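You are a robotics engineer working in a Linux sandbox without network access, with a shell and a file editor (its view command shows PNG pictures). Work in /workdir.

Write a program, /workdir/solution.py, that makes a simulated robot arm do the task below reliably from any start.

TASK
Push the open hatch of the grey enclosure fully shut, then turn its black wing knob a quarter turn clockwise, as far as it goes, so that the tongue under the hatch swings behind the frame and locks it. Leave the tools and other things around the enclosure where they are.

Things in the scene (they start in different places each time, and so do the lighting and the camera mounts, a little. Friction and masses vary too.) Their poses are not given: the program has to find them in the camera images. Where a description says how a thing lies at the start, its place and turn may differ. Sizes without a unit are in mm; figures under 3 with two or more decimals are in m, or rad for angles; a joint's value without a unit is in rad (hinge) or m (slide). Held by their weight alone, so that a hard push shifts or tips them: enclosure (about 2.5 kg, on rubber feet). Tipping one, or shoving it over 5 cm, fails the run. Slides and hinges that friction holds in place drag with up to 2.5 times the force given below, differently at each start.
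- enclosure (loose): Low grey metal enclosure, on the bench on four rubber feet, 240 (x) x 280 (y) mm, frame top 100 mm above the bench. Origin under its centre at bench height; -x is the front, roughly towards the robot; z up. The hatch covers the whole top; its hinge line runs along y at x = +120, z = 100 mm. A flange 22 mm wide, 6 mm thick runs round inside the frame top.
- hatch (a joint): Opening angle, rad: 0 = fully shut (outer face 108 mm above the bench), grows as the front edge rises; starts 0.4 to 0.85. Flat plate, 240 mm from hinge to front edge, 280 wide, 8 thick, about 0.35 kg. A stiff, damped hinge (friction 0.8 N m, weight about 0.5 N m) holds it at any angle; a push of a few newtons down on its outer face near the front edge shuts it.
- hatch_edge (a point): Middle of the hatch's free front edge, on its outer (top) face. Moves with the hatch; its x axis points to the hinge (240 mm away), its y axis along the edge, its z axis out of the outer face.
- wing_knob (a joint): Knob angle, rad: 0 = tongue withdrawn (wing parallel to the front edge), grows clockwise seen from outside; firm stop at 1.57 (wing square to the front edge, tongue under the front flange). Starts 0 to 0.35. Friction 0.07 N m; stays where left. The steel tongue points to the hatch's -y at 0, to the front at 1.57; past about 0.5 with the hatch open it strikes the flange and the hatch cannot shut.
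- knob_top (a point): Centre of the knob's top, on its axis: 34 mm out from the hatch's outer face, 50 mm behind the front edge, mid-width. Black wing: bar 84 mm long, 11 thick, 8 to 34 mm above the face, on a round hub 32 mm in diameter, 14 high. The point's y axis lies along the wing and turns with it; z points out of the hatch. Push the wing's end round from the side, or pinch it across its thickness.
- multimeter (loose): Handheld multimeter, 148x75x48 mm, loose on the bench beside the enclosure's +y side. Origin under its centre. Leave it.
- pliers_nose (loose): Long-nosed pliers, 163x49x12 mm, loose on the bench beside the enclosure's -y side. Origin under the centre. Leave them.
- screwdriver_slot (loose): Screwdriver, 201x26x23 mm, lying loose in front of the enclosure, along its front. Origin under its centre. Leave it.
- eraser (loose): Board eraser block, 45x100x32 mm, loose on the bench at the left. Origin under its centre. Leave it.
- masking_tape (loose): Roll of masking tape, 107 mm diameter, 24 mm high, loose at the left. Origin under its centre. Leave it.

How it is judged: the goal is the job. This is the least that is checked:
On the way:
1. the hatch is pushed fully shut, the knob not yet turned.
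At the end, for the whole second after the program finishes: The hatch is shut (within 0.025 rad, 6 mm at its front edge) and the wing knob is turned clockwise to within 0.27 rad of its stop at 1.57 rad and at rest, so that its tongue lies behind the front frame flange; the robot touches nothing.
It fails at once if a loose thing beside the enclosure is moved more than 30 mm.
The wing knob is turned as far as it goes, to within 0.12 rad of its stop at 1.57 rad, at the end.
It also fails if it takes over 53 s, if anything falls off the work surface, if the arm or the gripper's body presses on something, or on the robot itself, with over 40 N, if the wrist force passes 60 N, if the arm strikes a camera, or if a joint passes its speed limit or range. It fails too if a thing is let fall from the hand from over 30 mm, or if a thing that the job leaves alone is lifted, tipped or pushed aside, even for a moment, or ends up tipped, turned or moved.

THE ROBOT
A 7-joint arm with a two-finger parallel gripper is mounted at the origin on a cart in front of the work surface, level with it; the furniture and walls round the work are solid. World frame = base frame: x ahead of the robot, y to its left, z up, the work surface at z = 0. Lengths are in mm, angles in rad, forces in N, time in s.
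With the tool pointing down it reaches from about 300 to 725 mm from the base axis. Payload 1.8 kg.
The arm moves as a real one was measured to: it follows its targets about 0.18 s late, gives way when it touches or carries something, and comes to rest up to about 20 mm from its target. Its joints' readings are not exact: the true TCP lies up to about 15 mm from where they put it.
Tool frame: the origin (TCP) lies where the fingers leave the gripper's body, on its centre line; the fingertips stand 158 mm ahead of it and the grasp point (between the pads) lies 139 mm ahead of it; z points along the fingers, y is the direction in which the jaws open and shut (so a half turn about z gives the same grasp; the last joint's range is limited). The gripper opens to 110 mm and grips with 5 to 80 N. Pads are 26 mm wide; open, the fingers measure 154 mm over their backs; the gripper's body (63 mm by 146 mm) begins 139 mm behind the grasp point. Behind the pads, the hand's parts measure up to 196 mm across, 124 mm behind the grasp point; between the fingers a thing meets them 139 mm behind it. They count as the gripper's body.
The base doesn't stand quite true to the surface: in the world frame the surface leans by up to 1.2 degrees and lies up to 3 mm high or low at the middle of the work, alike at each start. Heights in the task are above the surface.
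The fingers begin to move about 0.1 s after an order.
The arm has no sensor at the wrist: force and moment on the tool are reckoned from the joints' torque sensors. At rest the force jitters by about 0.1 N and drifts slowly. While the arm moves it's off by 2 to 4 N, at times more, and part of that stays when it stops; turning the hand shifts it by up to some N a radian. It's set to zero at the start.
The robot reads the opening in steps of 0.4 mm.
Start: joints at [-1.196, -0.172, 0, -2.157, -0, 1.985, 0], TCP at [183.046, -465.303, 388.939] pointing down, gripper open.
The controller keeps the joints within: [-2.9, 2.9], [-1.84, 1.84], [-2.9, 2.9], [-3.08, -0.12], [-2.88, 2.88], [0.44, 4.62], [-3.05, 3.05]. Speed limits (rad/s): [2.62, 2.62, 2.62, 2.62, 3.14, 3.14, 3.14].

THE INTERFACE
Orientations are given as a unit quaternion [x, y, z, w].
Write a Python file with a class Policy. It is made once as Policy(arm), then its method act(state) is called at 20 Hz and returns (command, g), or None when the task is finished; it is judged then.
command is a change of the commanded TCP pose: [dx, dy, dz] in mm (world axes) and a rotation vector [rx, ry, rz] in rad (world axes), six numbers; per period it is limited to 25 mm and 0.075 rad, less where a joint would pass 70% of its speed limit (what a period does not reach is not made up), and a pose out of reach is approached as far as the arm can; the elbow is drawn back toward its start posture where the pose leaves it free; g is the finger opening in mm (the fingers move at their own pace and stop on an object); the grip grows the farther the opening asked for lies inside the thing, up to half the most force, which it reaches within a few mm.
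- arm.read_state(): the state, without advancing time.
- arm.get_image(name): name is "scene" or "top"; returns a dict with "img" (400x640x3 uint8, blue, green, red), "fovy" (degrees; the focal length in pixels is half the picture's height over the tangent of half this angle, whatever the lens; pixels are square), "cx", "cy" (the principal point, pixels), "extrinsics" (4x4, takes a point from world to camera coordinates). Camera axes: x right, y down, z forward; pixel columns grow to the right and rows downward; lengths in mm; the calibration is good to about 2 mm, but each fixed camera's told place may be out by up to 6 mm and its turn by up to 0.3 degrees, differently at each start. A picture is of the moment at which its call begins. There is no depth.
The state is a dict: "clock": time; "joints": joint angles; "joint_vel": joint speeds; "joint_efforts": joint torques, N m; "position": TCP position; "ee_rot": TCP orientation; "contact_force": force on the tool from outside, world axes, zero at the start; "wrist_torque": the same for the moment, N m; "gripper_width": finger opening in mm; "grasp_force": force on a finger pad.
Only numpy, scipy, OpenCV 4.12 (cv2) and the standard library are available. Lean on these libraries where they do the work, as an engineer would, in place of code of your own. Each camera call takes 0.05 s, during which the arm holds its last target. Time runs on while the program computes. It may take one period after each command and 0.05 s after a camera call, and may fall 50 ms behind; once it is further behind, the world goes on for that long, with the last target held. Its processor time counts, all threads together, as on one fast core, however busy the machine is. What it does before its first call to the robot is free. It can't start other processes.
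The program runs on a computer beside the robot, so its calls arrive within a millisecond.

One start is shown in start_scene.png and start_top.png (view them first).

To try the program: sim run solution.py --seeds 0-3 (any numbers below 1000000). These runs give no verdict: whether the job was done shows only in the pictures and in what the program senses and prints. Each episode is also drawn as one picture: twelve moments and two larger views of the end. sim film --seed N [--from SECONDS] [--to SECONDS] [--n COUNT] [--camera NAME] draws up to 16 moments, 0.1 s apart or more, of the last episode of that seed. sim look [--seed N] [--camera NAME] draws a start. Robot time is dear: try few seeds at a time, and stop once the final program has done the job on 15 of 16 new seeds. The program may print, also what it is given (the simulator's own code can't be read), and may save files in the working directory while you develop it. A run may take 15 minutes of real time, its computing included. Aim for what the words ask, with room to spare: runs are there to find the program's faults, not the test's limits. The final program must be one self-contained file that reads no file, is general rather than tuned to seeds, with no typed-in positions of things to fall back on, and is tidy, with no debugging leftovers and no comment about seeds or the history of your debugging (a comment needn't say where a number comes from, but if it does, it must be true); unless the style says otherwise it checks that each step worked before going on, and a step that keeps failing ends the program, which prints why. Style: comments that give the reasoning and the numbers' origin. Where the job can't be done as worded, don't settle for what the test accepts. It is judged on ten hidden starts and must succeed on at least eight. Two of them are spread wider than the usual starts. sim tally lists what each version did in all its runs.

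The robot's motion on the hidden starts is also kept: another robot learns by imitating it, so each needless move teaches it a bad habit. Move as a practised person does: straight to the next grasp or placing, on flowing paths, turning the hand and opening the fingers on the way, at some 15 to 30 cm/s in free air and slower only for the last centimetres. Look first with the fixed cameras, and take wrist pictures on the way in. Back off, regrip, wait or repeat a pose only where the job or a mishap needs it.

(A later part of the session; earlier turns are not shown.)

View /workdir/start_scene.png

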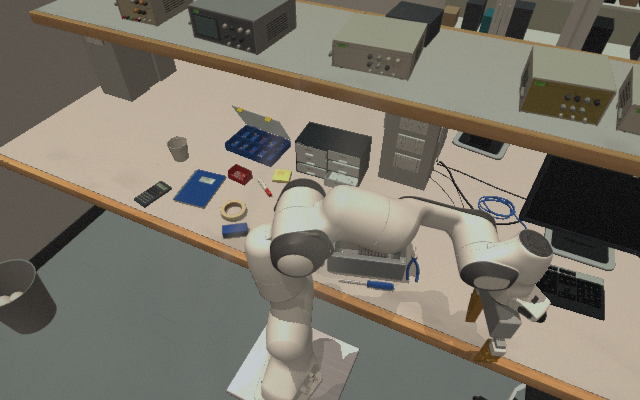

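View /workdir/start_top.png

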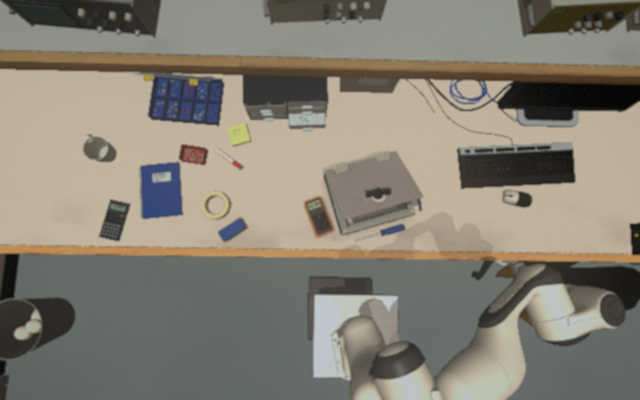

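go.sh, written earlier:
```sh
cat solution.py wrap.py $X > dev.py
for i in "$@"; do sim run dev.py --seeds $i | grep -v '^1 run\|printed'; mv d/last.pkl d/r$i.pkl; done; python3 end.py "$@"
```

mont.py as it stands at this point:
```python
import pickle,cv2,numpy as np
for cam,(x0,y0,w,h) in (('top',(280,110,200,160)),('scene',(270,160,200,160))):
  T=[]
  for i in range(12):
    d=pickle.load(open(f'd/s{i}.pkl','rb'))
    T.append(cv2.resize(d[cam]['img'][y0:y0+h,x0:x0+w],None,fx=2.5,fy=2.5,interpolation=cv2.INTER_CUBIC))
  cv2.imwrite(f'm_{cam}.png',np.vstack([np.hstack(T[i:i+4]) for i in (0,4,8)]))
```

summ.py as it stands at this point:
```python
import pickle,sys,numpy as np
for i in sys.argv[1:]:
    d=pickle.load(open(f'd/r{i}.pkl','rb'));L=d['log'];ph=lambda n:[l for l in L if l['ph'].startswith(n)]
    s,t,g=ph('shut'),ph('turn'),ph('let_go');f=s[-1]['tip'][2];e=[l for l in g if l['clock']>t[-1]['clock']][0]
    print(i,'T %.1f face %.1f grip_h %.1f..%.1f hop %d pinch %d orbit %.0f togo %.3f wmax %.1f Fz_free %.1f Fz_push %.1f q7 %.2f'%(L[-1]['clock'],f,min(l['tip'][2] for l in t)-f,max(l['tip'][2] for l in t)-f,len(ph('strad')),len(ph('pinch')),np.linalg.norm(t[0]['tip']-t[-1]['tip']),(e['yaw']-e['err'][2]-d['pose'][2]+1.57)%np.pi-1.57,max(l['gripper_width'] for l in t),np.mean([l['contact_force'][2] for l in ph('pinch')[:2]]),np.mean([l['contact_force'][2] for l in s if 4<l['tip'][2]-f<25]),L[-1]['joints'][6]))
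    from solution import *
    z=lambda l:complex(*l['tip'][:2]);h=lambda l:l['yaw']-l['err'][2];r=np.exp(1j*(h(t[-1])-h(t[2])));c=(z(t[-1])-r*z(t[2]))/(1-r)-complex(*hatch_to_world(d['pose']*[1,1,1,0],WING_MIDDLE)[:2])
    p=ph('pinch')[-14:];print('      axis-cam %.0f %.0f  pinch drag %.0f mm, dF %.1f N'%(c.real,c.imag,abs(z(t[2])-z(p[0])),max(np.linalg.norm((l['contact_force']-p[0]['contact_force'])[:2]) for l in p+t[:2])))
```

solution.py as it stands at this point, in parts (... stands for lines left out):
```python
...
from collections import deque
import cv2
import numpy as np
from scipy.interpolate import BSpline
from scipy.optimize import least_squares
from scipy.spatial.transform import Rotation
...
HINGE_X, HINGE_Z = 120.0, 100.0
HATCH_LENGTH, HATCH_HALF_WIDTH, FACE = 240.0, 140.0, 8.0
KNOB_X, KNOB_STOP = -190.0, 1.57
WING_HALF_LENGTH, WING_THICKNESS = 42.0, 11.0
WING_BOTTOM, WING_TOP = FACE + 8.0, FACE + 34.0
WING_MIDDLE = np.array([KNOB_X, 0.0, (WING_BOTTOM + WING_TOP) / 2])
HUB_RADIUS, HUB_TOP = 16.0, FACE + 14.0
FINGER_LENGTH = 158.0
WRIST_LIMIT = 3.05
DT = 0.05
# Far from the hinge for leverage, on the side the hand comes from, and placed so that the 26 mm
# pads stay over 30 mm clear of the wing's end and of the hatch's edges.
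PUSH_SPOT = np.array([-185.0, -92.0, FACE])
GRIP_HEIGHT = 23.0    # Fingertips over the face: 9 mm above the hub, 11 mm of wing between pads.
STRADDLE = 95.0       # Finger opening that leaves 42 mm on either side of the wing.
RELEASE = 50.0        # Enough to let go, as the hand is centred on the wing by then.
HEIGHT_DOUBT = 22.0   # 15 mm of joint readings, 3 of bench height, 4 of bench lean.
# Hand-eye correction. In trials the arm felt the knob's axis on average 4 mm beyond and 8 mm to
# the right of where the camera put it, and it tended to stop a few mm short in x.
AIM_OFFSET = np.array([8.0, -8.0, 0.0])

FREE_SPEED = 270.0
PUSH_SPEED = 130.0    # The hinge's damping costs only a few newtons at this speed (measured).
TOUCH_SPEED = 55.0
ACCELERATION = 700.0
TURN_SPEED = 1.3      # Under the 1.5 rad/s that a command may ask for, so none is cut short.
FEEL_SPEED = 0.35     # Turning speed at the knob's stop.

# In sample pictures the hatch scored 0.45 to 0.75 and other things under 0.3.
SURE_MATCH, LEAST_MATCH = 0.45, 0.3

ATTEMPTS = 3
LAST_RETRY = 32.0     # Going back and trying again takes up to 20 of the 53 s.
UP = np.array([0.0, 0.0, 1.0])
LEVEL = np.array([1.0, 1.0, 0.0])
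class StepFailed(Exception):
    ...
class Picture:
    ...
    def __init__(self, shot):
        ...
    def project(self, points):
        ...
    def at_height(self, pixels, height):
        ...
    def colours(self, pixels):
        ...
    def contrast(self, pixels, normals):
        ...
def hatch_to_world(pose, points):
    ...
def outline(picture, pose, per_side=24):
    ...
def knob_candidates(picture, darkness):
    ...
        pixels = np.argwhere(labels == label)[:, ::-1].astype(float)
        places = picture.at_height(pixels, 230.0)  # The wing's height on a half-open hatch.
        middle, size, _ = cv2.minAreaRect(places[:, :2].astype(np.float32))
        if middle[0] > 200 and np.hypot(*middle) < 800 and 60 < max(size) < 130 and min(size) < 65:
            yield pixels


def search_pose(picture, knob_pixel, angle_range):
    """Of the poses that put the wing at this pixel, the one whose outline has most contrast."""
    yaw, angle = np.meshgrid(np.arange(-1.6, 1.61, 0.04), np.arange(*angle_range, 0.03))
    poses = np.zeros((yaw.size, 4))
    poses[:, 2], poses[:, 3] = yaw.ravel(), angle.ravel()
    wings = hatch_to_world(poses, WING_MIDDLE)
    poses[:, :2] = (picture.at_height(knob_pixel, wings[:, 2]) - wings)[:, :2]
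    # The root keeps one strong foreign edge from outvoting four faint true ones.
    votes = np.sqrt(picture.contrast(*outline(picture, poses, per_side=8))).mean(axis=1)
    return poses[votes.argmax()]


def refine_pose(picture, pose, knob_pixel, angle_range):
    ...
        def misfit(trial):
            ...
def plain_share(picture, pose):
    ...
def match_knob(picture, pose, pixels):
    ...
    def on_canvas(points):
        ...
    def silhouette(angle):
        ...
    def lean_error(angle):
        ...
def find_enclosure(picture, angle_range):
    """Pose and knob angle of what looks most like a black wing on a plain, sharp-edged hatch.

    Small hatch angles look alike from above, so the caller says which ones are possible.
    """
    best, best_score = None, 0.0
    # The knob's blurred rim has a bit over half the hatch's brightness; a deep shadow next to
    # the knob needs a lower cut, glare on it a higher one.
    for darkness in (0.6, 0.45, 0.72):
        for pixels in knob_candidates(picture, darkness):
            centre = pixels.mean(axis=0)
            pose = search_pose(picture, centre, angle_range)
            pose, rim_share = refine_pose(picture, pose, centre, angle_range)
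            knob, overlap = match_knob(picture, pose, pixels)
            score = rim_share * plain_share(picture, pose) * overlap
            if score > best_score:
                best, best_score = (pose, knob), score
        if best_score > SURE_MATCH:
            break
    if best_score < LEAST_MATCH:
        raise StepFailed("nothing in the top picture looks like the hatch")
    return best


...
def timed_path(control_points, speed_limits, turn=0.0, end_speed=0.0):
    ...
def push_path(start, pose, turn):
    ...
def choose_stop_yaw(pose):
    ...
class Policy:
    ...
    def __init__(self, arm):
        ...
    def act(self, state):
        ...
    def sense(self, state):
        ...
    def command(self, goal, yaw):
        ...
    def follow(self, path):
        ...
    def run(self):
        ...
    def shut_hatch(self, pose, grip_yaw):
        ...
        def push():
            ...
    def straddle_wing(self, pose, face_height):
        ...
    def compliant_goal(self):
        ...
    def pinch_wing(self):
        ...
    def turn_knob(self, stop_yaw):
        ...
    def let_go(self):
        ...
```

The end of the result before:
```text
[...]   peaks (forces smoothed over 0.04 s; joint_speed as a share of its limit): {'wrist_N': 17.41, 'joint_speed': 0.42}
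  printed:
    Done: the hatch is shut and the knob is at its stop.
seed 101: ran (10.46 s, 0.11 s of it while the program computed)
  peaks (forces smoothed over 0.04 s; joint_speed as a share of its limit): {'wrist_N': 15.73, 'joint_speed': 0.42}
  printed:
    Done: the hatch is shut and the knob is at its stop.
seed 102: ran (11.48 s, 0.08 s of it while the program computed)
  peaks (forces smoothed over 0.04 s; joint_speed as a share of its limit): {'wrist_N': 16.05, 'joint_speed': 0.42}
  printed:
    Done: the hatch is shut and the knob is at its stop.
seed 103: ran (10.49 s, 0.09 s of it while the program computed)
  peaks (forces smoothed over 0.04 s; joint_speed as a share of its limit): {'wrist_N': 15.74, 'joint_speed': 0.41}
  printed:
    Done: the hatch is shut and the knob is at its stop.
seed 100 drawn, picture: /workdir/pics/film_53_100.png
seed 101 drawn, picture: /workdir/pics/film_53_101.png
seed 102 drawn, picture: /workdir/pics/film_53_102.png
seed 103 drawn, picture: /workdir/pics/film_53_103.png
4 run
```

```bash
cd /workdir; python3 - <<'E'
import cv2,numpy as np
T=[cv2.imread(f'pics/film_53_{i}.png') for i in range(100,104)]
c=lambda i:cv2.resize(i,None,fx=2.4,fy=2.4,interpolation=cv2.INTER_CUBIC)
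cv2.imwrite('a.png',np.vstack([np.hstack([c(t[790:980,240:440]) for t in T]),np.hstack([c(t[800:990,840:1040]) for t in T])]))
E
```

View /workdir/a.png

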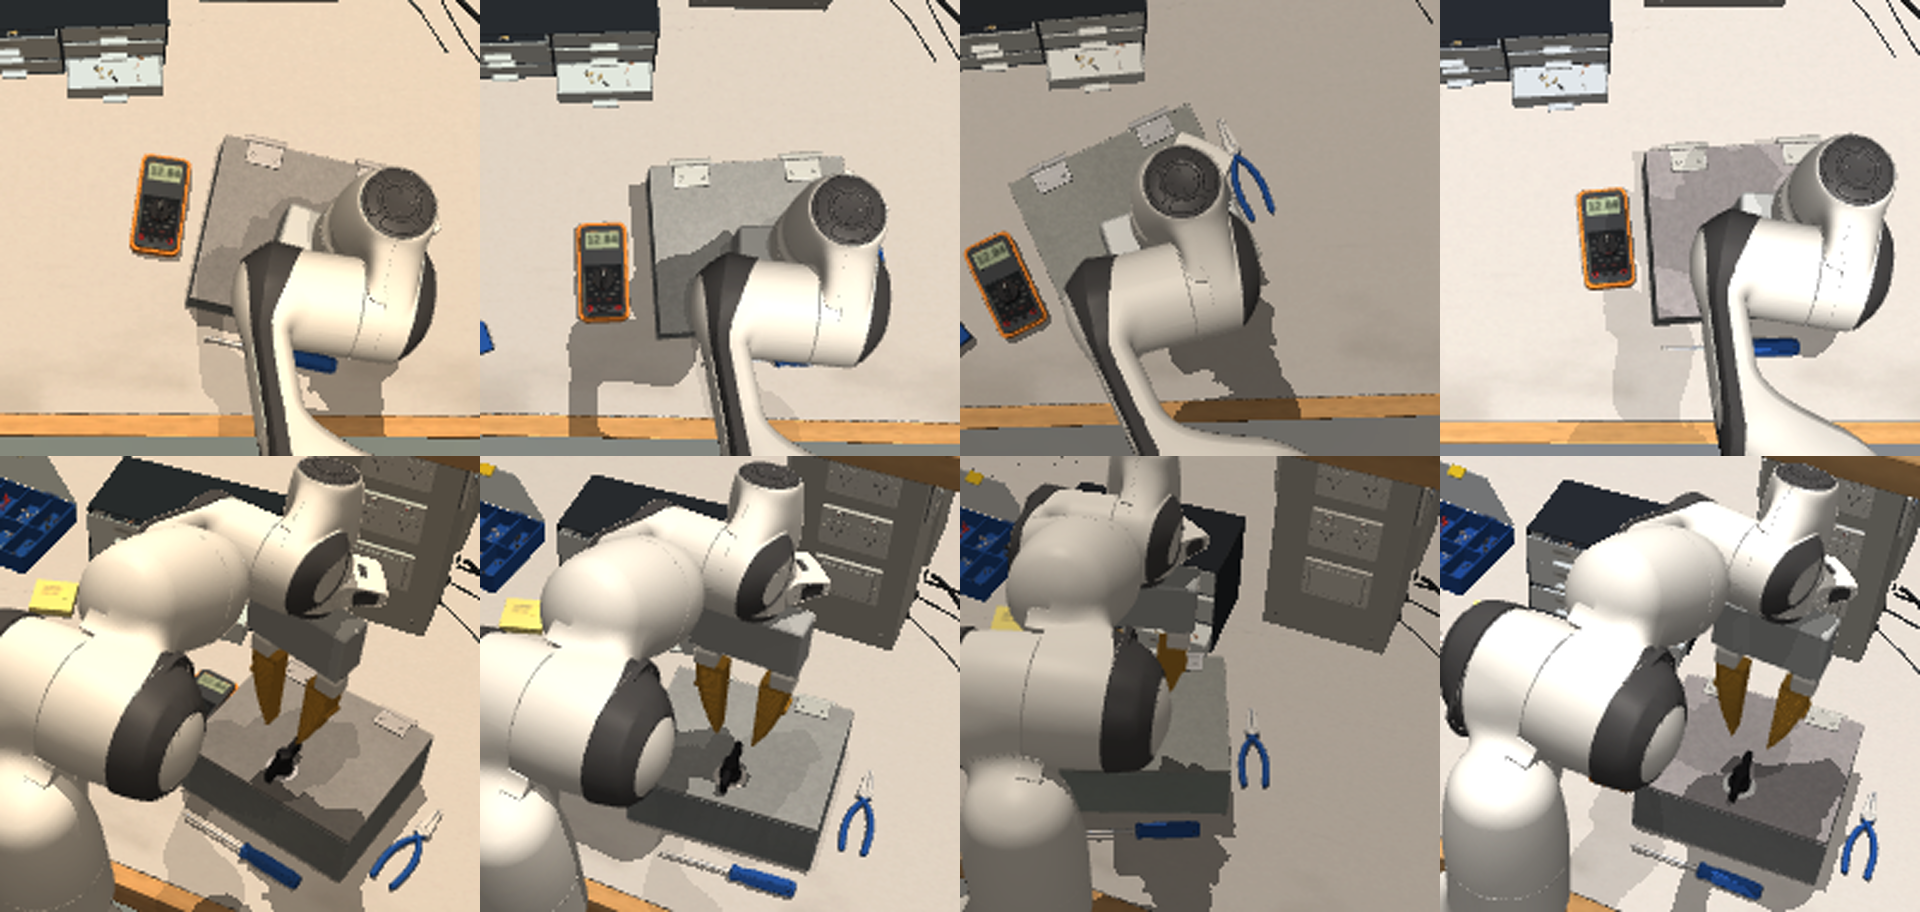

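```bash
cd /workdir; bash go.sh $(seq 104 115) | grep -v drawn; python3 summ.py $(seq 104 115) | paste - -; sim tally | tail -15
```

View /workdir/a.png

```text
seed 104: ran (12.76 s, 0.11 s of it while the program computed)
  peaks (forces smoothed over 0.04 s; joint_speed as a share of its limit): {'wrist_N': 16.27, 'joint_speed': 0.42}
    Done: the hatch is shut and the knob is at its stop.
seed 105: ran (12.57 s, 0.12 s of it while the program computed)
  peaks (forces smoothed over 0.04 s; joint_speed as a share of its limit): {'wrist_N': 17.8, 'joint_speed': 0.41}
    Done: the hatch is shut and the knob is at its stop.
seed 106: ran (12.28 s, 0.08 s of it while the program computed)
  peaks (forces smoothed over 0.04 s; joint_speed as a share of its limit): {'wrist_N': 16.17, 'joint_speed': 0.42}
    Done: the hatch is shut and the knob is at its stop.
seed 107: ran (12.66 s, 0.16 s of it while the program computed)
  peaks (forces smoothed over 0.04 s; joint_speed as a share of its limit): {'wrist_N': 17.76, 'joint_speed': 0.42}
    Done: the hatch is shut and the knob is at its stop.
seed 108: ran (12.94 s, 0.14 s of it while the program computed)
  peaks (forces smoothed over 0.04 s; joint_speed as a share of its limit): {'wrist_N': 18.49, 'joint_speed': 0.42}
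    Done: the hatch is shut and the knob is at its stop.
seed 109: ran (12.8 s, 0.1 s of it while the program computed)
  peaks (forces smoothed over 0.04 s; joint_speed as a share of its limit): {'wrist_N': 17.34, 'joint_speed': 0.42}
    Done: the hatch is shut and the knob is at its stop.
seed 110: ran (12.6 s, 0.1 s of it while the program computed)
  peaks (forces smoothed over 0.04 s; joint_speed as a share of its limit): {'wrist_N': 16.09, 'joint_speed': 0.42}
    Done: the hatch is shut and the knob is at its stop.
seed 111: ran (12.52 s, 0.07 s of it while the program computed)
  peaks (forces smoothed over 0.04 s; joint_speed as a share of its limit): {'wrist_N': 16.16, 'joint_speed': 0.42}
    Done: the hatch is shut and the knob is at its stop.
seed 112: ran (11.95 s, 0.05 s of it while the program computed)
  peaks (forces smoothed over 0.04 s; joint_speed as a share of its limit): {'wrist_N': 16.74, 'joint_speed': 0.41}
    Done: the hatch is shut and the knob is at its stop.
seed 113: ran (12.55 s, 0.1 s of it while the program computed)
  peaks (forces smoothed over 0.04 s; joint_speed as a share of its limit): {'wrist_N': 16.98, 'joint_speed': 0.41}
    Done: the hatch is shut and the knob is at its stop.
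seed 114: ran (12.72 s, 0.07 s of it while the program computed)
  peaks (forces smoothed over 0.04 s; joint_speed as a share of its limit): {'wrist_N': 15.3, 'joint_speed': 0.42}
    Done: the hatch is shut and the knob is at its stop.
seed 115: ran (12.92 s, 0.12 s of it while the program computed)
  peaks (forces smoothed over 0.04 s; joint_speed as a share of its limit): {'wrist_N': 16.23, 'joint_speed': 0.42}
    Done: the hatch is shut and the knob is at its stop.
104 wing angle in start frame 1.60
105 wing angle in start frame 1.58
106 wing angle in start frame 1.59
107 wing angle in start frame 1.55
108 wing angle in start frame 1.58
109 wing angle in start frame 1.57
110 wing angle in start frame 1.58
111 wing angle in start frame 1.57
112 wing angle in start frame 1.59
113 wing angle in start frame 1.55
114 wing angle in start frame 1.57
115 wing angle in start frame 1.58
104 T 9.4 face 108.8 grip_h 22.2..22.3 hop 27 pinch 16 orbit 2 togo -0.041 wmax 8.7 Fz_free -1.1 Fz_push 4.6 q7 0.24	      axis-cam 12 -8  pinch drag 8 mm, dF 3.8 N
105 T 9.2 face 107.9 grip_h 21.4..21.7 hop 28 pinch 16 orbit 8 togo 0.013 wmax 8.7 Fz_free -1.2 Fz_push 3.9 q7 -0.02	      axis-cam -0 -16  pinch drag 4 mm, dF 4.5 N
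106 T 8.9 face 106.2 grip_h 22.4..22.6 hop 26 pinch 16 orbit 7 togo -0.027 wmax 8.7 Fz_free 0.8 Fz_push 4.6 q7 -0.18	      axis-cam 5 -7  pinch drag 4 mm, dF 2.4 N
107 T 9.3 face 107.0 grip_h 22.9..23.2 hop 27 pinch 16 orbit 10 togo 0.036 wmax 8.7 Fz_free 1.3 Fz_push 4.7 q7 -0.17	      axis-cam 26 -3  pinch drag 23 mm, dF 8.4 N
108 T 9.5 face 108.4 grip_h 21.7..21.9 hop 28 pinch 16 orbit 8 togo -0.048 wmax 8.7 Fz_free -2.6 Fz_push 2.0 q7 0.17	      axis-cam 5 -2  pinch drag 1 mm, dF 2.1 N
109 T 9.4 face 107.3 grip_h 21.6..21.9 hop 27 pinch 16 orbit 12 togo 0.018 wmax 8.7 Fz_free -1.2 Fz_push 4.9 q7 0.30	      axis-cam 8 0  pinch drag 3 mm, dF 2.6 N
110 T 9.2 face 108.3 grip_h 22.6..22.7 hop 27 pinch 16 orbit 5 togo -0.064 wmax 8.7 Fz_free 1.2 Fz_push 3.8 q7 0.06	      axis-cam 14 -7  pinch drag 10 mm, dF 4.5 N
111 T 9.1 face 108.7 grip_h 22.2..22.5 hop 26 pinch 16 orbit 11 togo -0.025 wmax 8.7 Fz_free 0.2 Fz_push 3.7 q7 -0.12	      axis-cam 6 -5  pinch drag 4 mm, dF 1.5 N
112 T 8.6 face 107.5 grip_h 19.7..19.7 hop 26 pinch 16 orbit 3 togo -0.031 wmax 9.1 Fz_free -0.6 Fz_push 4.2 q7 0.62	      axis-cam 3 -12  pinch drag 5 mm, dF 4.0 N
113 T 9.2 face 107.6 grip_h 21.0..21.1 hop 27 pinch 16 orbit 1 togo 0.041 wmax 8.7 Fz_free 0.6 Fz_push 6.2 q7 -0.49	      axis-cam -2 -13  pinch drag 7 mm, dF 5.3 N
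114 T 9.3 face 107.0 grip_h 22.6..22.8 hop 26 pinch 16 orbit 6 togo 0.011 wmax 8.7 Fz_free -0.1 Fz_push 2.7 q7 -0.28	      axis-cam 12 -7  pinch drag 9 mm, dF 5.9 N
115 T 9.5 face 108.8 grip_h 22.3..22.4 hop 27 pinch 16 orbit 8 togo -0.031 wmax 8.7 Fz_free 1.7 Fz_push 4.2 q7 0.00	      axis-cam 8 -7  pinch drag 5 mm, dF 2.4 N
version 1, grab.py: 2 runs, on seeds 0-1; peak wrist force 0 N, highest fall 0 mm, largest shift of a thing to be left alone 0 mm
version 2, grab.py: 36 runs, on seeds 0-35; peak wrist force 0 N, highest fall 0 mm, largest shift of a thing to be left alone 0 mm
version 3, dev.py: 1 runs, on seeds 0; peak wrist force 25 N, highest fall 0 mm, largest shift of a thing to be left alone 0 mm
version 4, dev.py: 4 runs, on seeds 1,4,19,22; peak wrist force 18 N, highest fall 0 mm, largest shift of a thing to be left alone 0 mm
version 5, dev.py: 1 runs, on seeds 7; peak wrist force 32 N, highest fall 0 mm, largest shift of a thing to be left alone 0 mm
version 6, dev.py: 1 runs, on seeds 29; peak wrist force 20 N, highest fall 0 mm, largest shift of a thing to be left alone 0 mm
version 7, dev.py: 1 runs, on seeds 3; peak wrist force 17 N, highest fall 0 mm, largest shift of a thing to be left alone 0 mm
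version 8, dev.py: 1 runs, on seeds 4; peak wrist force 17 N, highest fall 0 mm, largest shift of a thing to be left alone 0 mm
version 9, dev.py: 1 runs, on seeds 7; peak wrist force 17 N, highest fall 0 mm, largest shift of a thing to be left alone 0 mm
version 10, dev.py: 1 runs, on seeds 3; peak wrist force 18 N, highest fall 0 mm, largest shift of a thing to be left alone 0 mm
version 11, solution.py as it stands: 4 runs, on seeds 100-103; peak wrist force 17 N, highest fall 0 mm, largest shift of a thing to be left alone 0 mm
version 12, dev.py: 12 runs, on seeds 104-115; peak wrist force 18 N, highest fall 0 mm, largest shift of a thing to be left alone 0 mm
```

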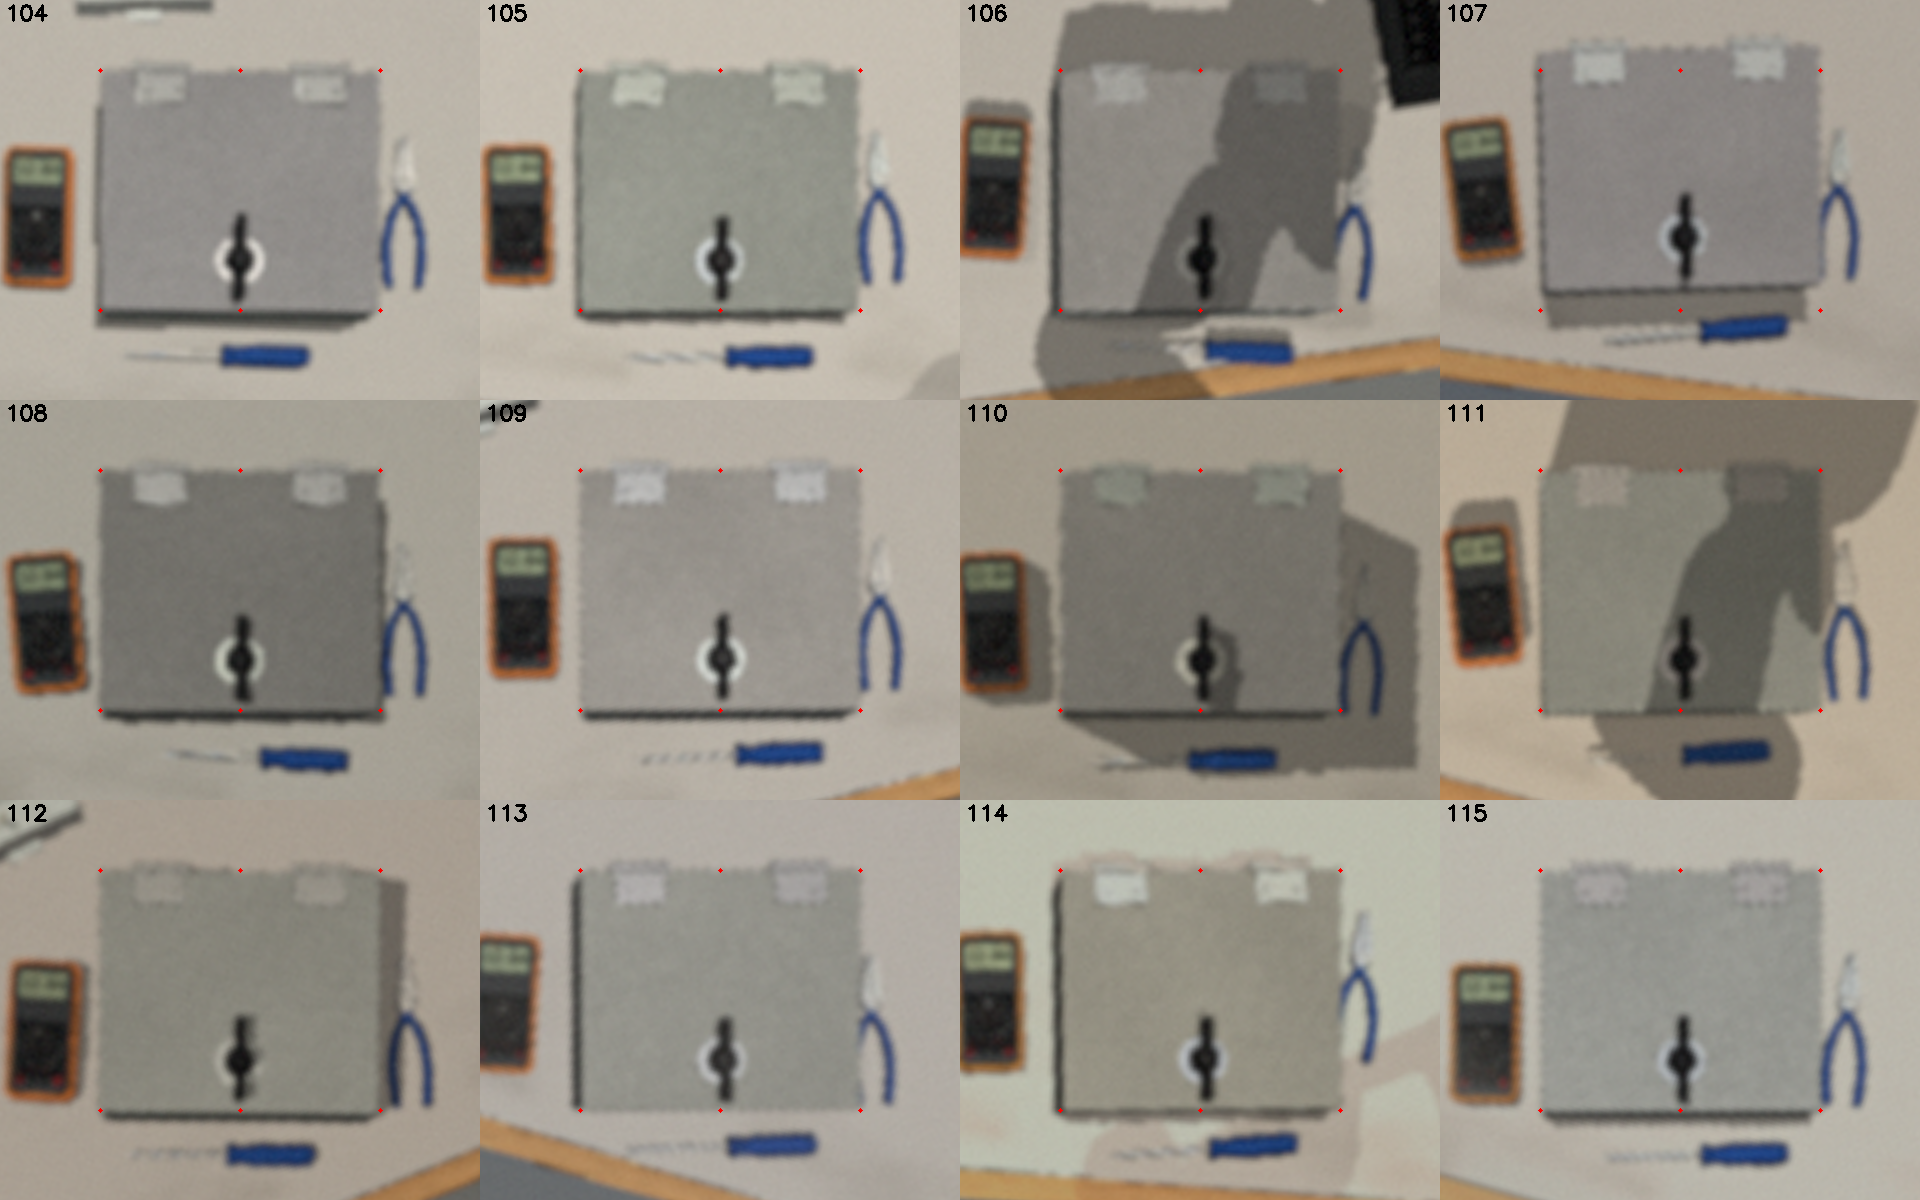

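```bash
cd /workdir; python3 - <<'E'
import pickle
from solution import *
d=pickle.load(open('d/r107.pkl','rb'));a=d['start'].astype(np.uint8);b=d['end']['img'];P=Picture(dict(d['end'],img=a));p=d['pose'];print(p)
w=P.project(hatch_to_world(p,WING_MIDDLE))
for dk in (.6,.45,.72):
  for px in knob_candidates(P,dk):
    c=px.mean(0)
    if np.linalg.norm(c-w)<6:
      for rg in ((.2,1.1),(.2,.4),(.4,.5),(.5,.6),(.6,.8)):
        q0=search_pose(P,c,rg);q,s=refine_pose(P,q0,c,(.2,1.1));print(dk,rg,q0.round(2).tolist(),q.round(2).tolist(),np.round([np.sqrt(P.contrast(*outline(P,q0,8))).mean(),s,plain_share(P,q),*match_knob(P,q,px)],2))
o=w.astype(int)-[65,70]
c=lambda i:cv2.resize(i[o[1]:o[1]+130,o[0]:o[0]+130],None,fx=4,fy=4,interpolation=cv2.INTER_CUBIC)
A=c(a)
for q in outline(P,p,10)[0]: cv2.circle(A,tuple(((q-o+.5)*4).astype(int)),1,(0,0,255),-1)
cv2.imwrite('b.png',np.hstack([A,c(b),c(cv2.convertScaleAbs(cv2.absdiff(a,b),alpha=3))]))
E
```

View /workdir/b.png

```text
[ 5.05242473e+02 -9.83264204e+00  1.25334192e-01  6.56539676e-01]
0.6 (0.2, 1.1) [501.34, -7.25, 0.16, 0.68] [505.24, -9.83, 0.13, 0.66] [5.43 0.66 1.   0.1  0.69]
0.6 (0.2, 0.4) [497.99, 31.07, 1.6, 0.38] [497.09, 38.41, 1.67, 0.26] [4.15 0.45 0.69 1.62 0.75]
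0.6 (0.4, 0.5) [529.98, -6.88, 0.16, 0.49] [528.42, -8.12, 0.14, 0.51] [5.31 0.86 1.   0.1  0.75]
0.6 (0.5, 0.6) [528.34, -5.57, 0.2, 0.5] [528.78, -8.01, 0.14, 0.51] [5.34 0.81 1.   0.1  0.75]
0.6 (0.6, 0.8) [504.55, -7.14, 0.16, 0.66] [504.95, -9.85, 0.13, 0.66] [5.42 0.68 1.   0.1  0.69]
0.45 (0.2, 1.1) [528.05, -6.65, 0.2, 0.5] [528.24, -8.56, 0.14, 0.51] [5.38 0.85 1.   0.12 0.65]
0.45 (0.2, 0.4) [497.69, 29.98, 1.6, 0.38] [496.13, 30.85, 1.63, 0.37] [4.28 0.31 0.65 1.6  0.79]
0.45 (0.4, 0.5) [529.44, -6.62, 0.2, 0.49] [528.63, -8.45, 0.14, 0.51] [5.34 0.81 1.   0.12 0.65]
0.45 (0.5, 0.6) [528.05, -6.65, 0.2, 0.5] [528.24, -8.56, 0.14, 0.51] [5.38 0.85 1.   0.12 0.65]
0.45 (0.6, 0.8) [504.26, -8.2, 0.16, 0.66] [505.01, -10.07, 0.13, 0.66] [5.3  0.69 1.   0.1  0.59]
0.72 (0.2, 1.1) [528.11, -6.62, 0.2, 0.5] [528.35, -8.56, 0.14, 0.51] [5.38 0.85 1.   0.12 0.82]
0.72 (0.2, 0.4) [497.75, 30.01, 1.6, 0.38] [497.0, 35.45, 1.66, 0.29] [4.28 0.41 0.68 1.64 0.73]
0.72 (0.4, 0.5) [529.49, -6.59, 0.2, 0.49] [528.18, -8.54, 0.14, 0.51] [5.33 0.82 1.   0.12 0.83]
0.72 (0.5, 0.6) [528.11, -6.62, 0.2, 0.5] [528.35, -8.56, 0.14, 0.51] [5.38 0.85 1.   0.12 0.82]
0.72 (0.6, 0.8) [504.31, -8.17, 0.16, 0.66] [504.17, -10.16, 0.12, 0.66] [5.32 0.69 1.   0.12 0.74]
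```

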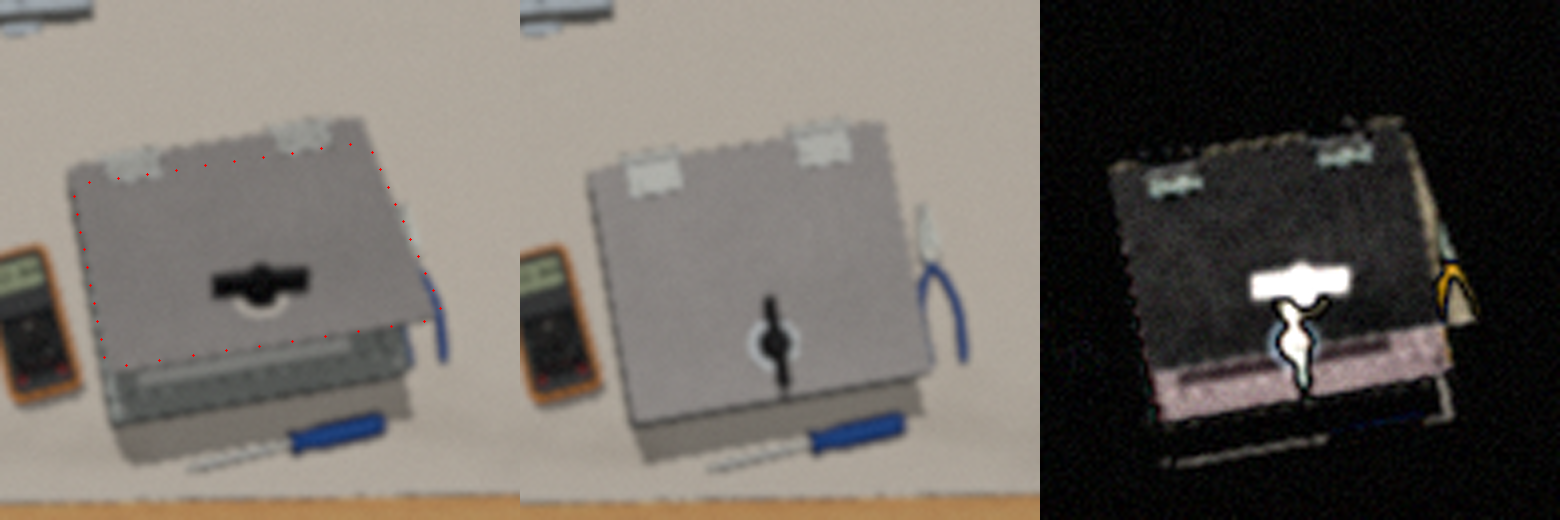

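```bash
cd /workdir; [ -f old.py ] || cp solution.py old.py; python3 - <<'E'
s=open('old.py').read()
def R(a,b):
    global s
    assert s.count(a)==1,a
    s=s.replace(a,b)
R('''def search_pose(picture, knob_pixel, angle_range):
    """Of the poses that put the wing at this pixel, the one whose outline has most contrast."""''','''def search_poses(picture, knob_pixel, angle_range):
    """Of the poses that put the wing at this pixel, two whose outlines have most contrast.

    The hinge plates' inner edges can pass for the rear edge of a hatch some 0.15 rad farther
    open, so the second pose is the best one at a clearly different angle.
    """''')
R('''    return poses[votes.argmax()]
''','''    best = poses[votes.argmax()]
    others = np.abs(poses[:, 3] - best[3]) > 0.1
    return [best, poses[others][votes[others].argmax()]] if others.any() else [best]
''')
R('''            pose = search_pose(picture, centre, angle_range)
            pose, rim_share = refine_pose(picture, pose, centre, angle_range)
''','''            fits = [refine_pose(picture, rough, centre, angle_range)
                    for rough in search_poses(picture, centre, angle_range)]
            pose, rim_share = max(fits, key=lambda fit: fit[1])
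''')
R("on average 4 mm beyond and 8 mm to","on average 6 mm beyond and 8 mm to")
R("scored 0.45 to 0.75 and","mostly scored over 0.45 and")
open('solution.py','w').write(s)
import pickle,numpy as np,old,solution as new,time
S=[(f'{i}{k}',pickle.load(open(f'd/s{i}.pkl','rb'))[k]) for i in range(36) for k in ('top','top2')]
for i in range(104,116):
    d=pickle.load(open(f'd/r{i}.pkl','rb'));S.append((i,dict(d['end'],img=d['start'].astype(np.uint8))))
T=[]
for n,sh in S:
    a=old.find_enclosure(old.Picture(sh),(.2,1.1));t=time.process_time();b=new.find_enclosure(new.Picture(sh),(.2,1.1));T.append(time.process_time()-t)
    if abs(a[0]-b[0]).max()>1e-6: print(n,(b[0]-a[0]).round(2).tolist(),round(b[1]-a[1],2))
print(len(S),np.mean(T),max(T))
for i in range(104,116):
    d=pickle.load(open(f'd/r{i}.pkl','rb'))
    try: b=new.find_enclosure(new.Picture(d['end']),(0,.02));print('shut',i,(b[0]-d['pose'])[:3].round(2).tolist(),round(b[1],2))
    except Exception as e: print(i,e)
E
```

```text
1top2 [-0.26, -0.08, 0.0, 0.0] 0.0
14top [-8.89, -4.6, -0.01, 0.08] 0.0
14top2 [-6.71, -3.41, -0.0, 0.06] 0.0
19top [0.13, -0.1, 0.0, -0.0] 0.0
19top2 [0.29, -0.27, 0.0, -0.0] 0.0
21top [0.08, 0.22, 0.0, -0.0] 0.0
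27top [0.4, 0.06, 0.01, -0.0] 0.04
30top [-0.26, 0.15, 0.0, 0.0] 0.0
32top [0.0, 0.07, 0.0, 0.0] 0.0
107 [23.54, 1.82, 0.02, -0.15] 0.0
84 0.19491077851190486 0.452407848
shut 104 [-1.42, -0.52, -0.01] 1.6
shut 105 [-1.16, 0.3, -0.0] 1.58
shut 106 [-0.16, 0.64, 0.0] 1.56
shut 107 [22.76, 1.52, 0.02] 1.56
shut 108 [-2.06, 1.25, 0.01] 1.56
shut 109 [-0.07, 0.77, 0.0] 1.56
shut 110 [-1.13, -0.33, 0.0] 1.56
shut 111 [1.36, -0.41, 0.01] 1.58
shut 112 [-1.17, 1.45, 0.0] 1.6
shut 113 [-0.85, -0.51, 0.0] 1.56
shut 114 [1.04, -1.43, 0.01] 1.56
shut 115 [-1.43, -0.55, 0.0] 1.56
```

```bash
cd /workdir; bash go.sh 14 | grep -v drawn; python3 summ.py 14; python3 -c "
import pickle,solution as n
d=pickle.load(open('d/r14.pkl','rb'));print((n.find_enclosure(n.Picture(d['end']),(0,.02))[0]-d['pose'])[:3])"
```

View /workdir/a.png

```text
seed 14: ran (12.15 s, 0.2 s of it while the program computed)
  peaks (forces smoothed over 0.04 s; joint_speed as a share of its limit): {'wrist_N': 16.33, 'joint_speed': 0.41}
    Done: the hatch is shut and the knob is at its stop.
14 wing angle in start frame 1.56
14 T 8.8 face 108.4 grip_h 22.9..23.0 hop 26 pinch 16 orbit 3 togo 0.006 wmax 8.7 Fz_free -3.3 Fz_push 4.2 q7 2.63
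      axis-cam 7 -15  pinch drag 2 mm, dF 2.0 N
[-0.24302288 -1.47038421  0.01821612]
```

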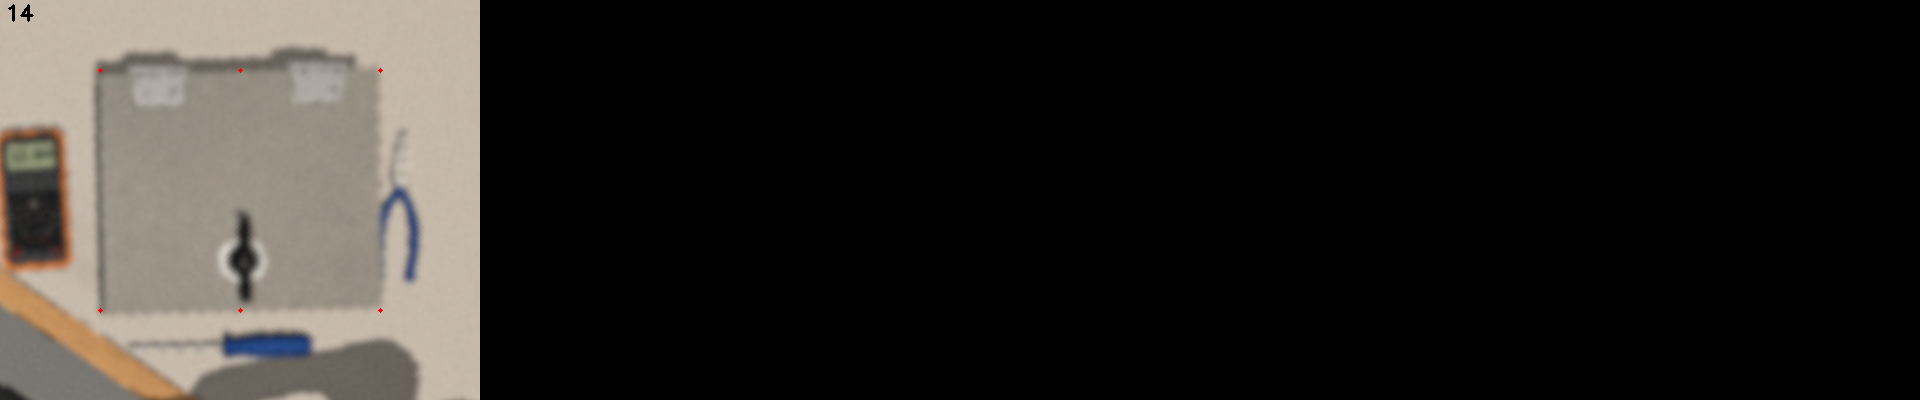

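```bash
cd /workdir; awk 'length>100' solution.py; (sim run solution.py --seeds 200-203; sim run solution.py --seeds 204-207; sim run solution.py --seeds 208-211; sim run solution.py --seeds 212-215) > final.log; grep -v 'drawn\|printed' final.log | sed 's/(forces.*limit)//'; sim tally | tail -1; python3 - <<'E'
import cv2,numpy as np,re
T=[cv2.resize(cv2.imread(f)[840:980,860:1020],None,fx=3,fy=3,interpolation=cv2.INTER_CUBIC) for f in re.findall(r'picture: (\S+)',open('final.log').read())]
cv2.imwrite('a.png',np.vstack([np.hstack(T[i:i+4]) for i in range(0,len(T),4)]))
E
```

View /workdir/a.png

```text
seed 200: ran (10.54 s, 0.09 s of it while the program computed)
  peaks : {'wrist_N': 16.6, 'joint_speed': 0.42}
    Done: the hatch is shut and the knob is at its stop.
seed 201: ran (10.53 s, 0.13 s of it while the program computed)
  peaks : {'wrist_N': 16.28, 'joint_speed': 0.42}
    Done: the hatch is shut and the knob is at its stop.
seed 202: ran (10.35 s, 0.15 s of it while the program computed)
  peaks : {'wrist_N': 16.31, 'joint_speed': 0.42}
    Done: the hatch is shut and the knob is at its stop.
seed 203: ran (10.34 s, 0.14 s of it while the program computed)
  peaks : {'wrist_N': 17.64, 'joint_speed': 0.41}
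    Done: the hatch is shut and the knob is at its stop.
4 run
seed 204: ran (10.58 s, 0.08 s of it while the program computed)
  peaks : {'wrist_N': 18.21, 'joint_speed': 0.42}
    Done: the hatch is shut and the knob is at its stop.
seed 205: ran (10.41 s, 0.11 s of it while the program computed)
  peaks : {'wrist_N': 15.47, 'joint_speed': 0.41}
    Done: the hatch is shut and the knob is at its stop.
seed 206: ran (10.84 s, 0.14 s of it while the program computed)
  peaks : {'wrist_N': 16.03, 'joint_speed': 0.42}
    Done: the hatch is shut and the knob is at its stop.
seed 207: ran (10.42 s, 0.12 s of it while the program computed)
  peaks : {'wrist_N': 16.91, 'joint_speed': 0.42}
    Done: the hatch is shut and the knob is at its stop.
4 run
seed 208: ran (11.11 s, 0.11 s of it while the program computed)
  peaks : {'wrist_N': 19.9, 'joint_speed': 0.42}
    Done: the hatch is shut and the knob is at its stop.
seed 209: ran (10.5 s, 0.1 s of it while the program computed)
  peaks : {'wrist_N': 16.91, 'joint_speed': 0.42}
    Done: the hatch is shut and the knob is at its stop.
seed 210: ran (10.62 s, 0.23 s of it while the program computed)
  peaks : {'wrist_N': 17.77, 'joint_speed': 0.42}
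    Done: the hatch is shut and the knob is at its stop.
seed 211: ran (10.53 s, 0.13 s of it while the program computed)
  peaks : {'wrist_N': 15.93, 'joint_speed': 0.42}
    Done: the hatch is shut and the knob is at its stop.
4 run
seed 212: ran (10.33 s, 0.08 s of it while the program computed)
  peaks : {'wrist_N': 17.38, 'joint_speed': 0.42}
    Done: the hatch is shut and the knob is at its stop.
seed 213: ran (10.27 s, 0.07 s of it while the program computed)
  peaks : {'wrist_N': 15.82, 'joint_speed': 0.41}
    Done: the hatch is shut and the knob is at its stop.
seed 214: ran (9.65 s, 0.1 s of it while the program computed)
  peaks : {'wrist_N': 16.03, 'joint_speed': 0.42}
    Done: the hatch is shut and the knob is at its stop.
seed 215: ran (10.94 s, 0.14 s of it while the program computed)
  peaks : {'wrist_N': 17.21, 'joint_speed': 0.41}
    Done: the hatch is shut and the knob is at its stop.
4 run
version 14, solution.py as it stands: 16 runs, on seeds 200-215; peak wrist force 20 N, highest fall 0 mm, largest shift of a thing to be left alone 0 mm
```

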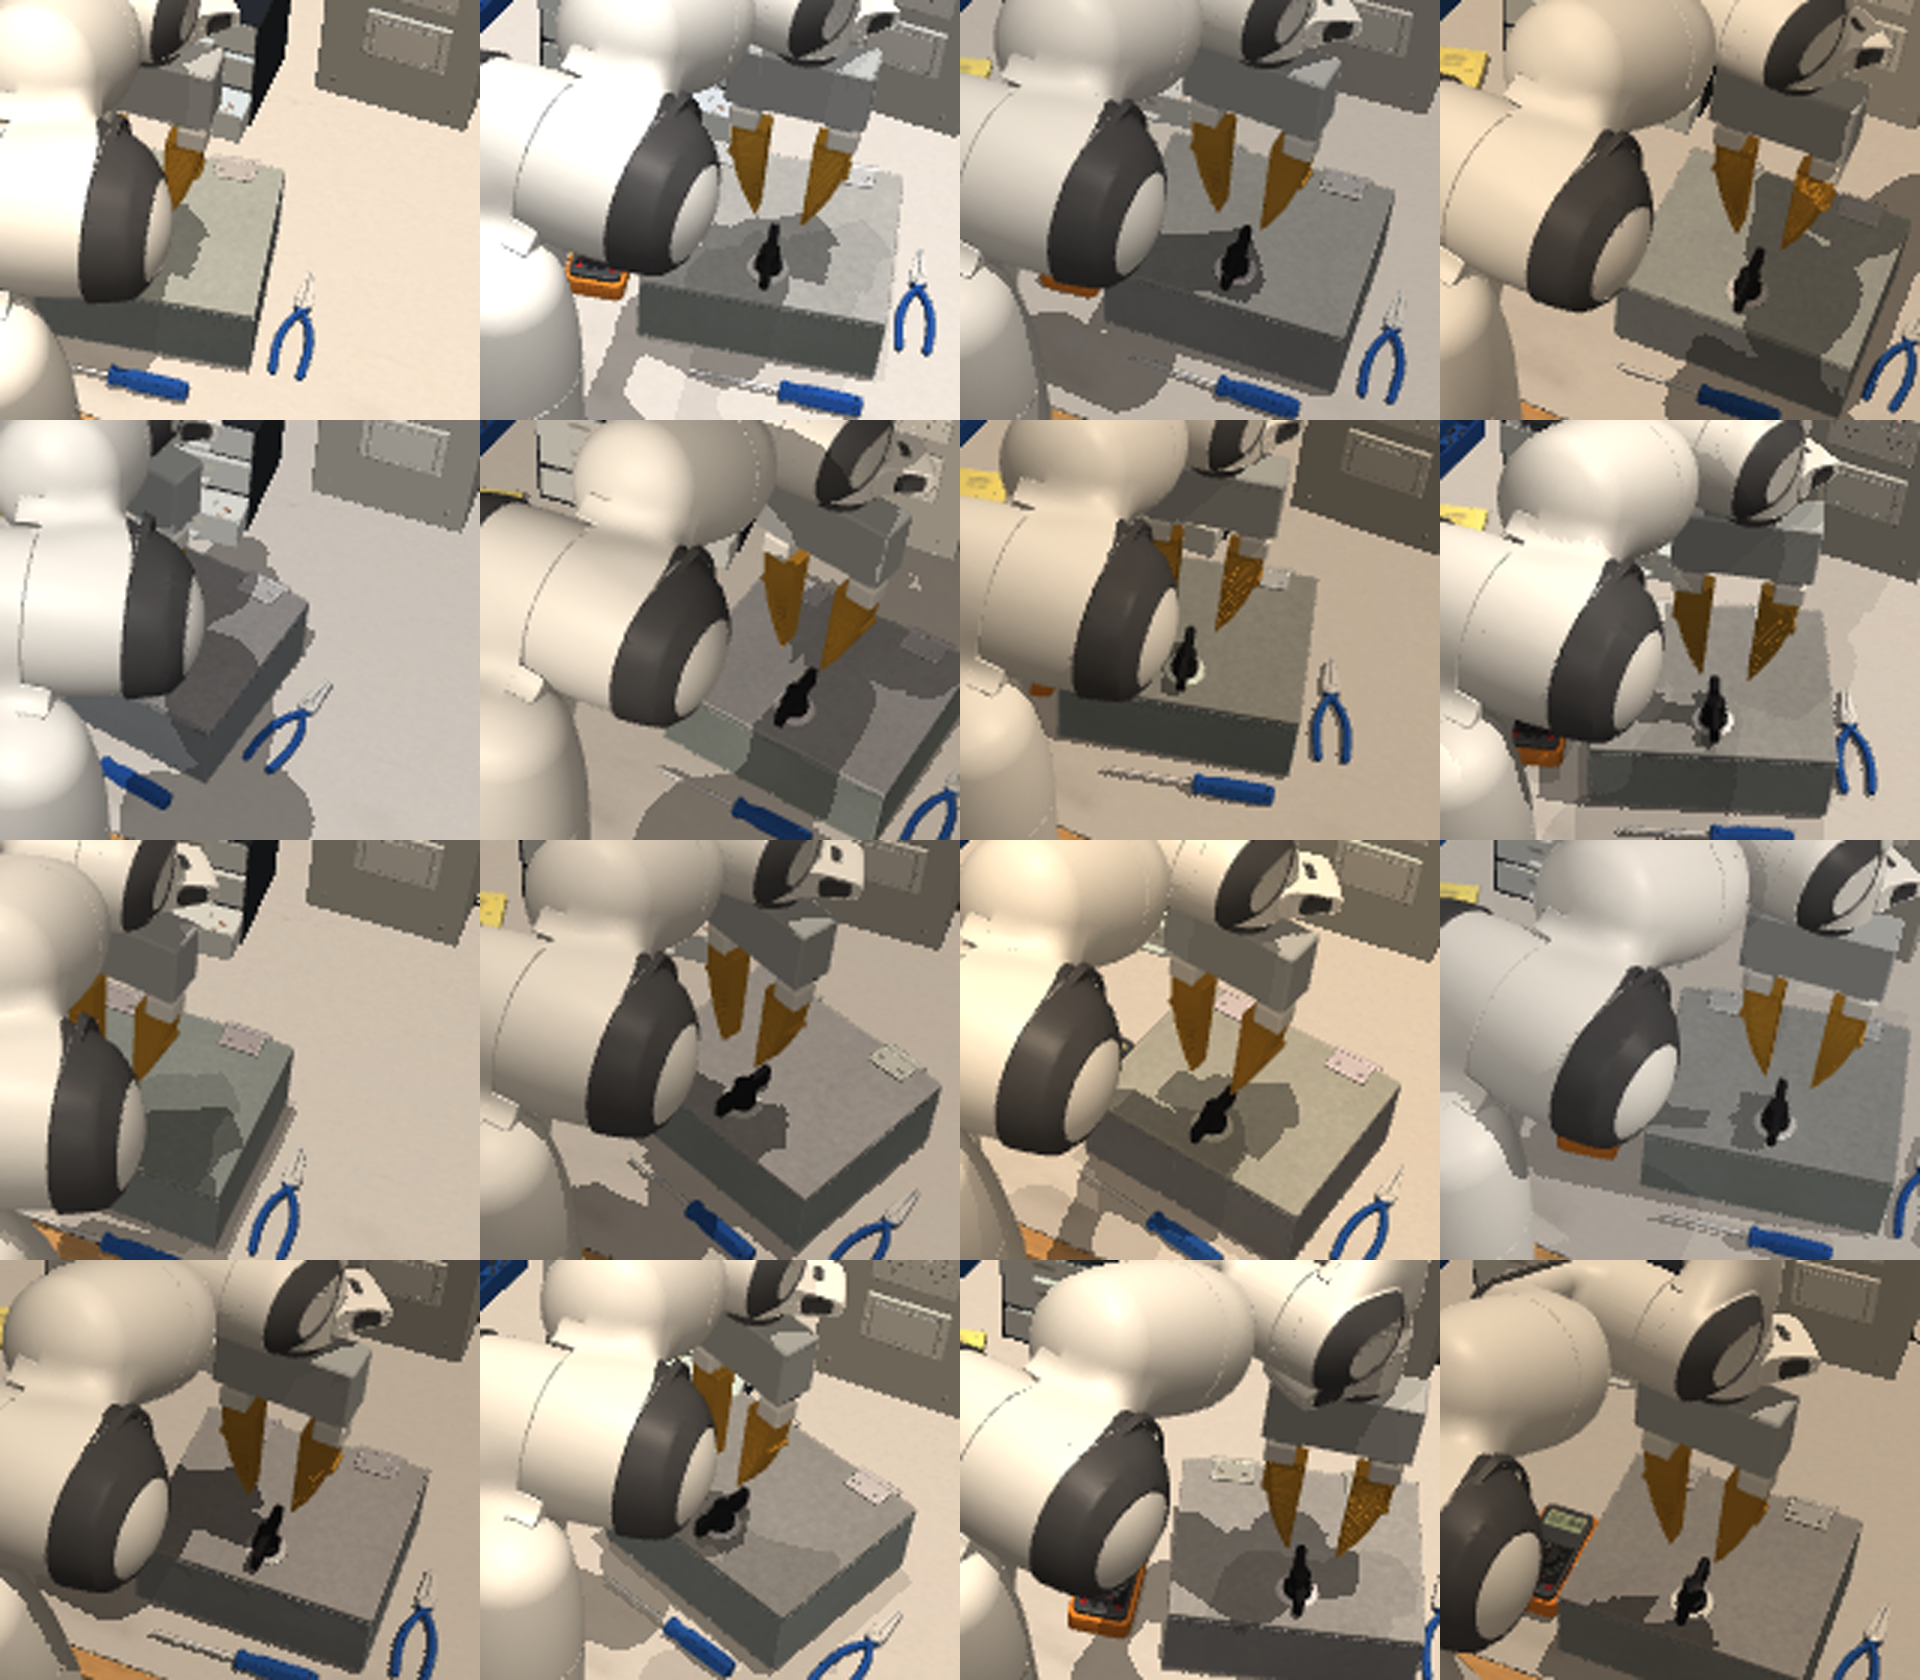

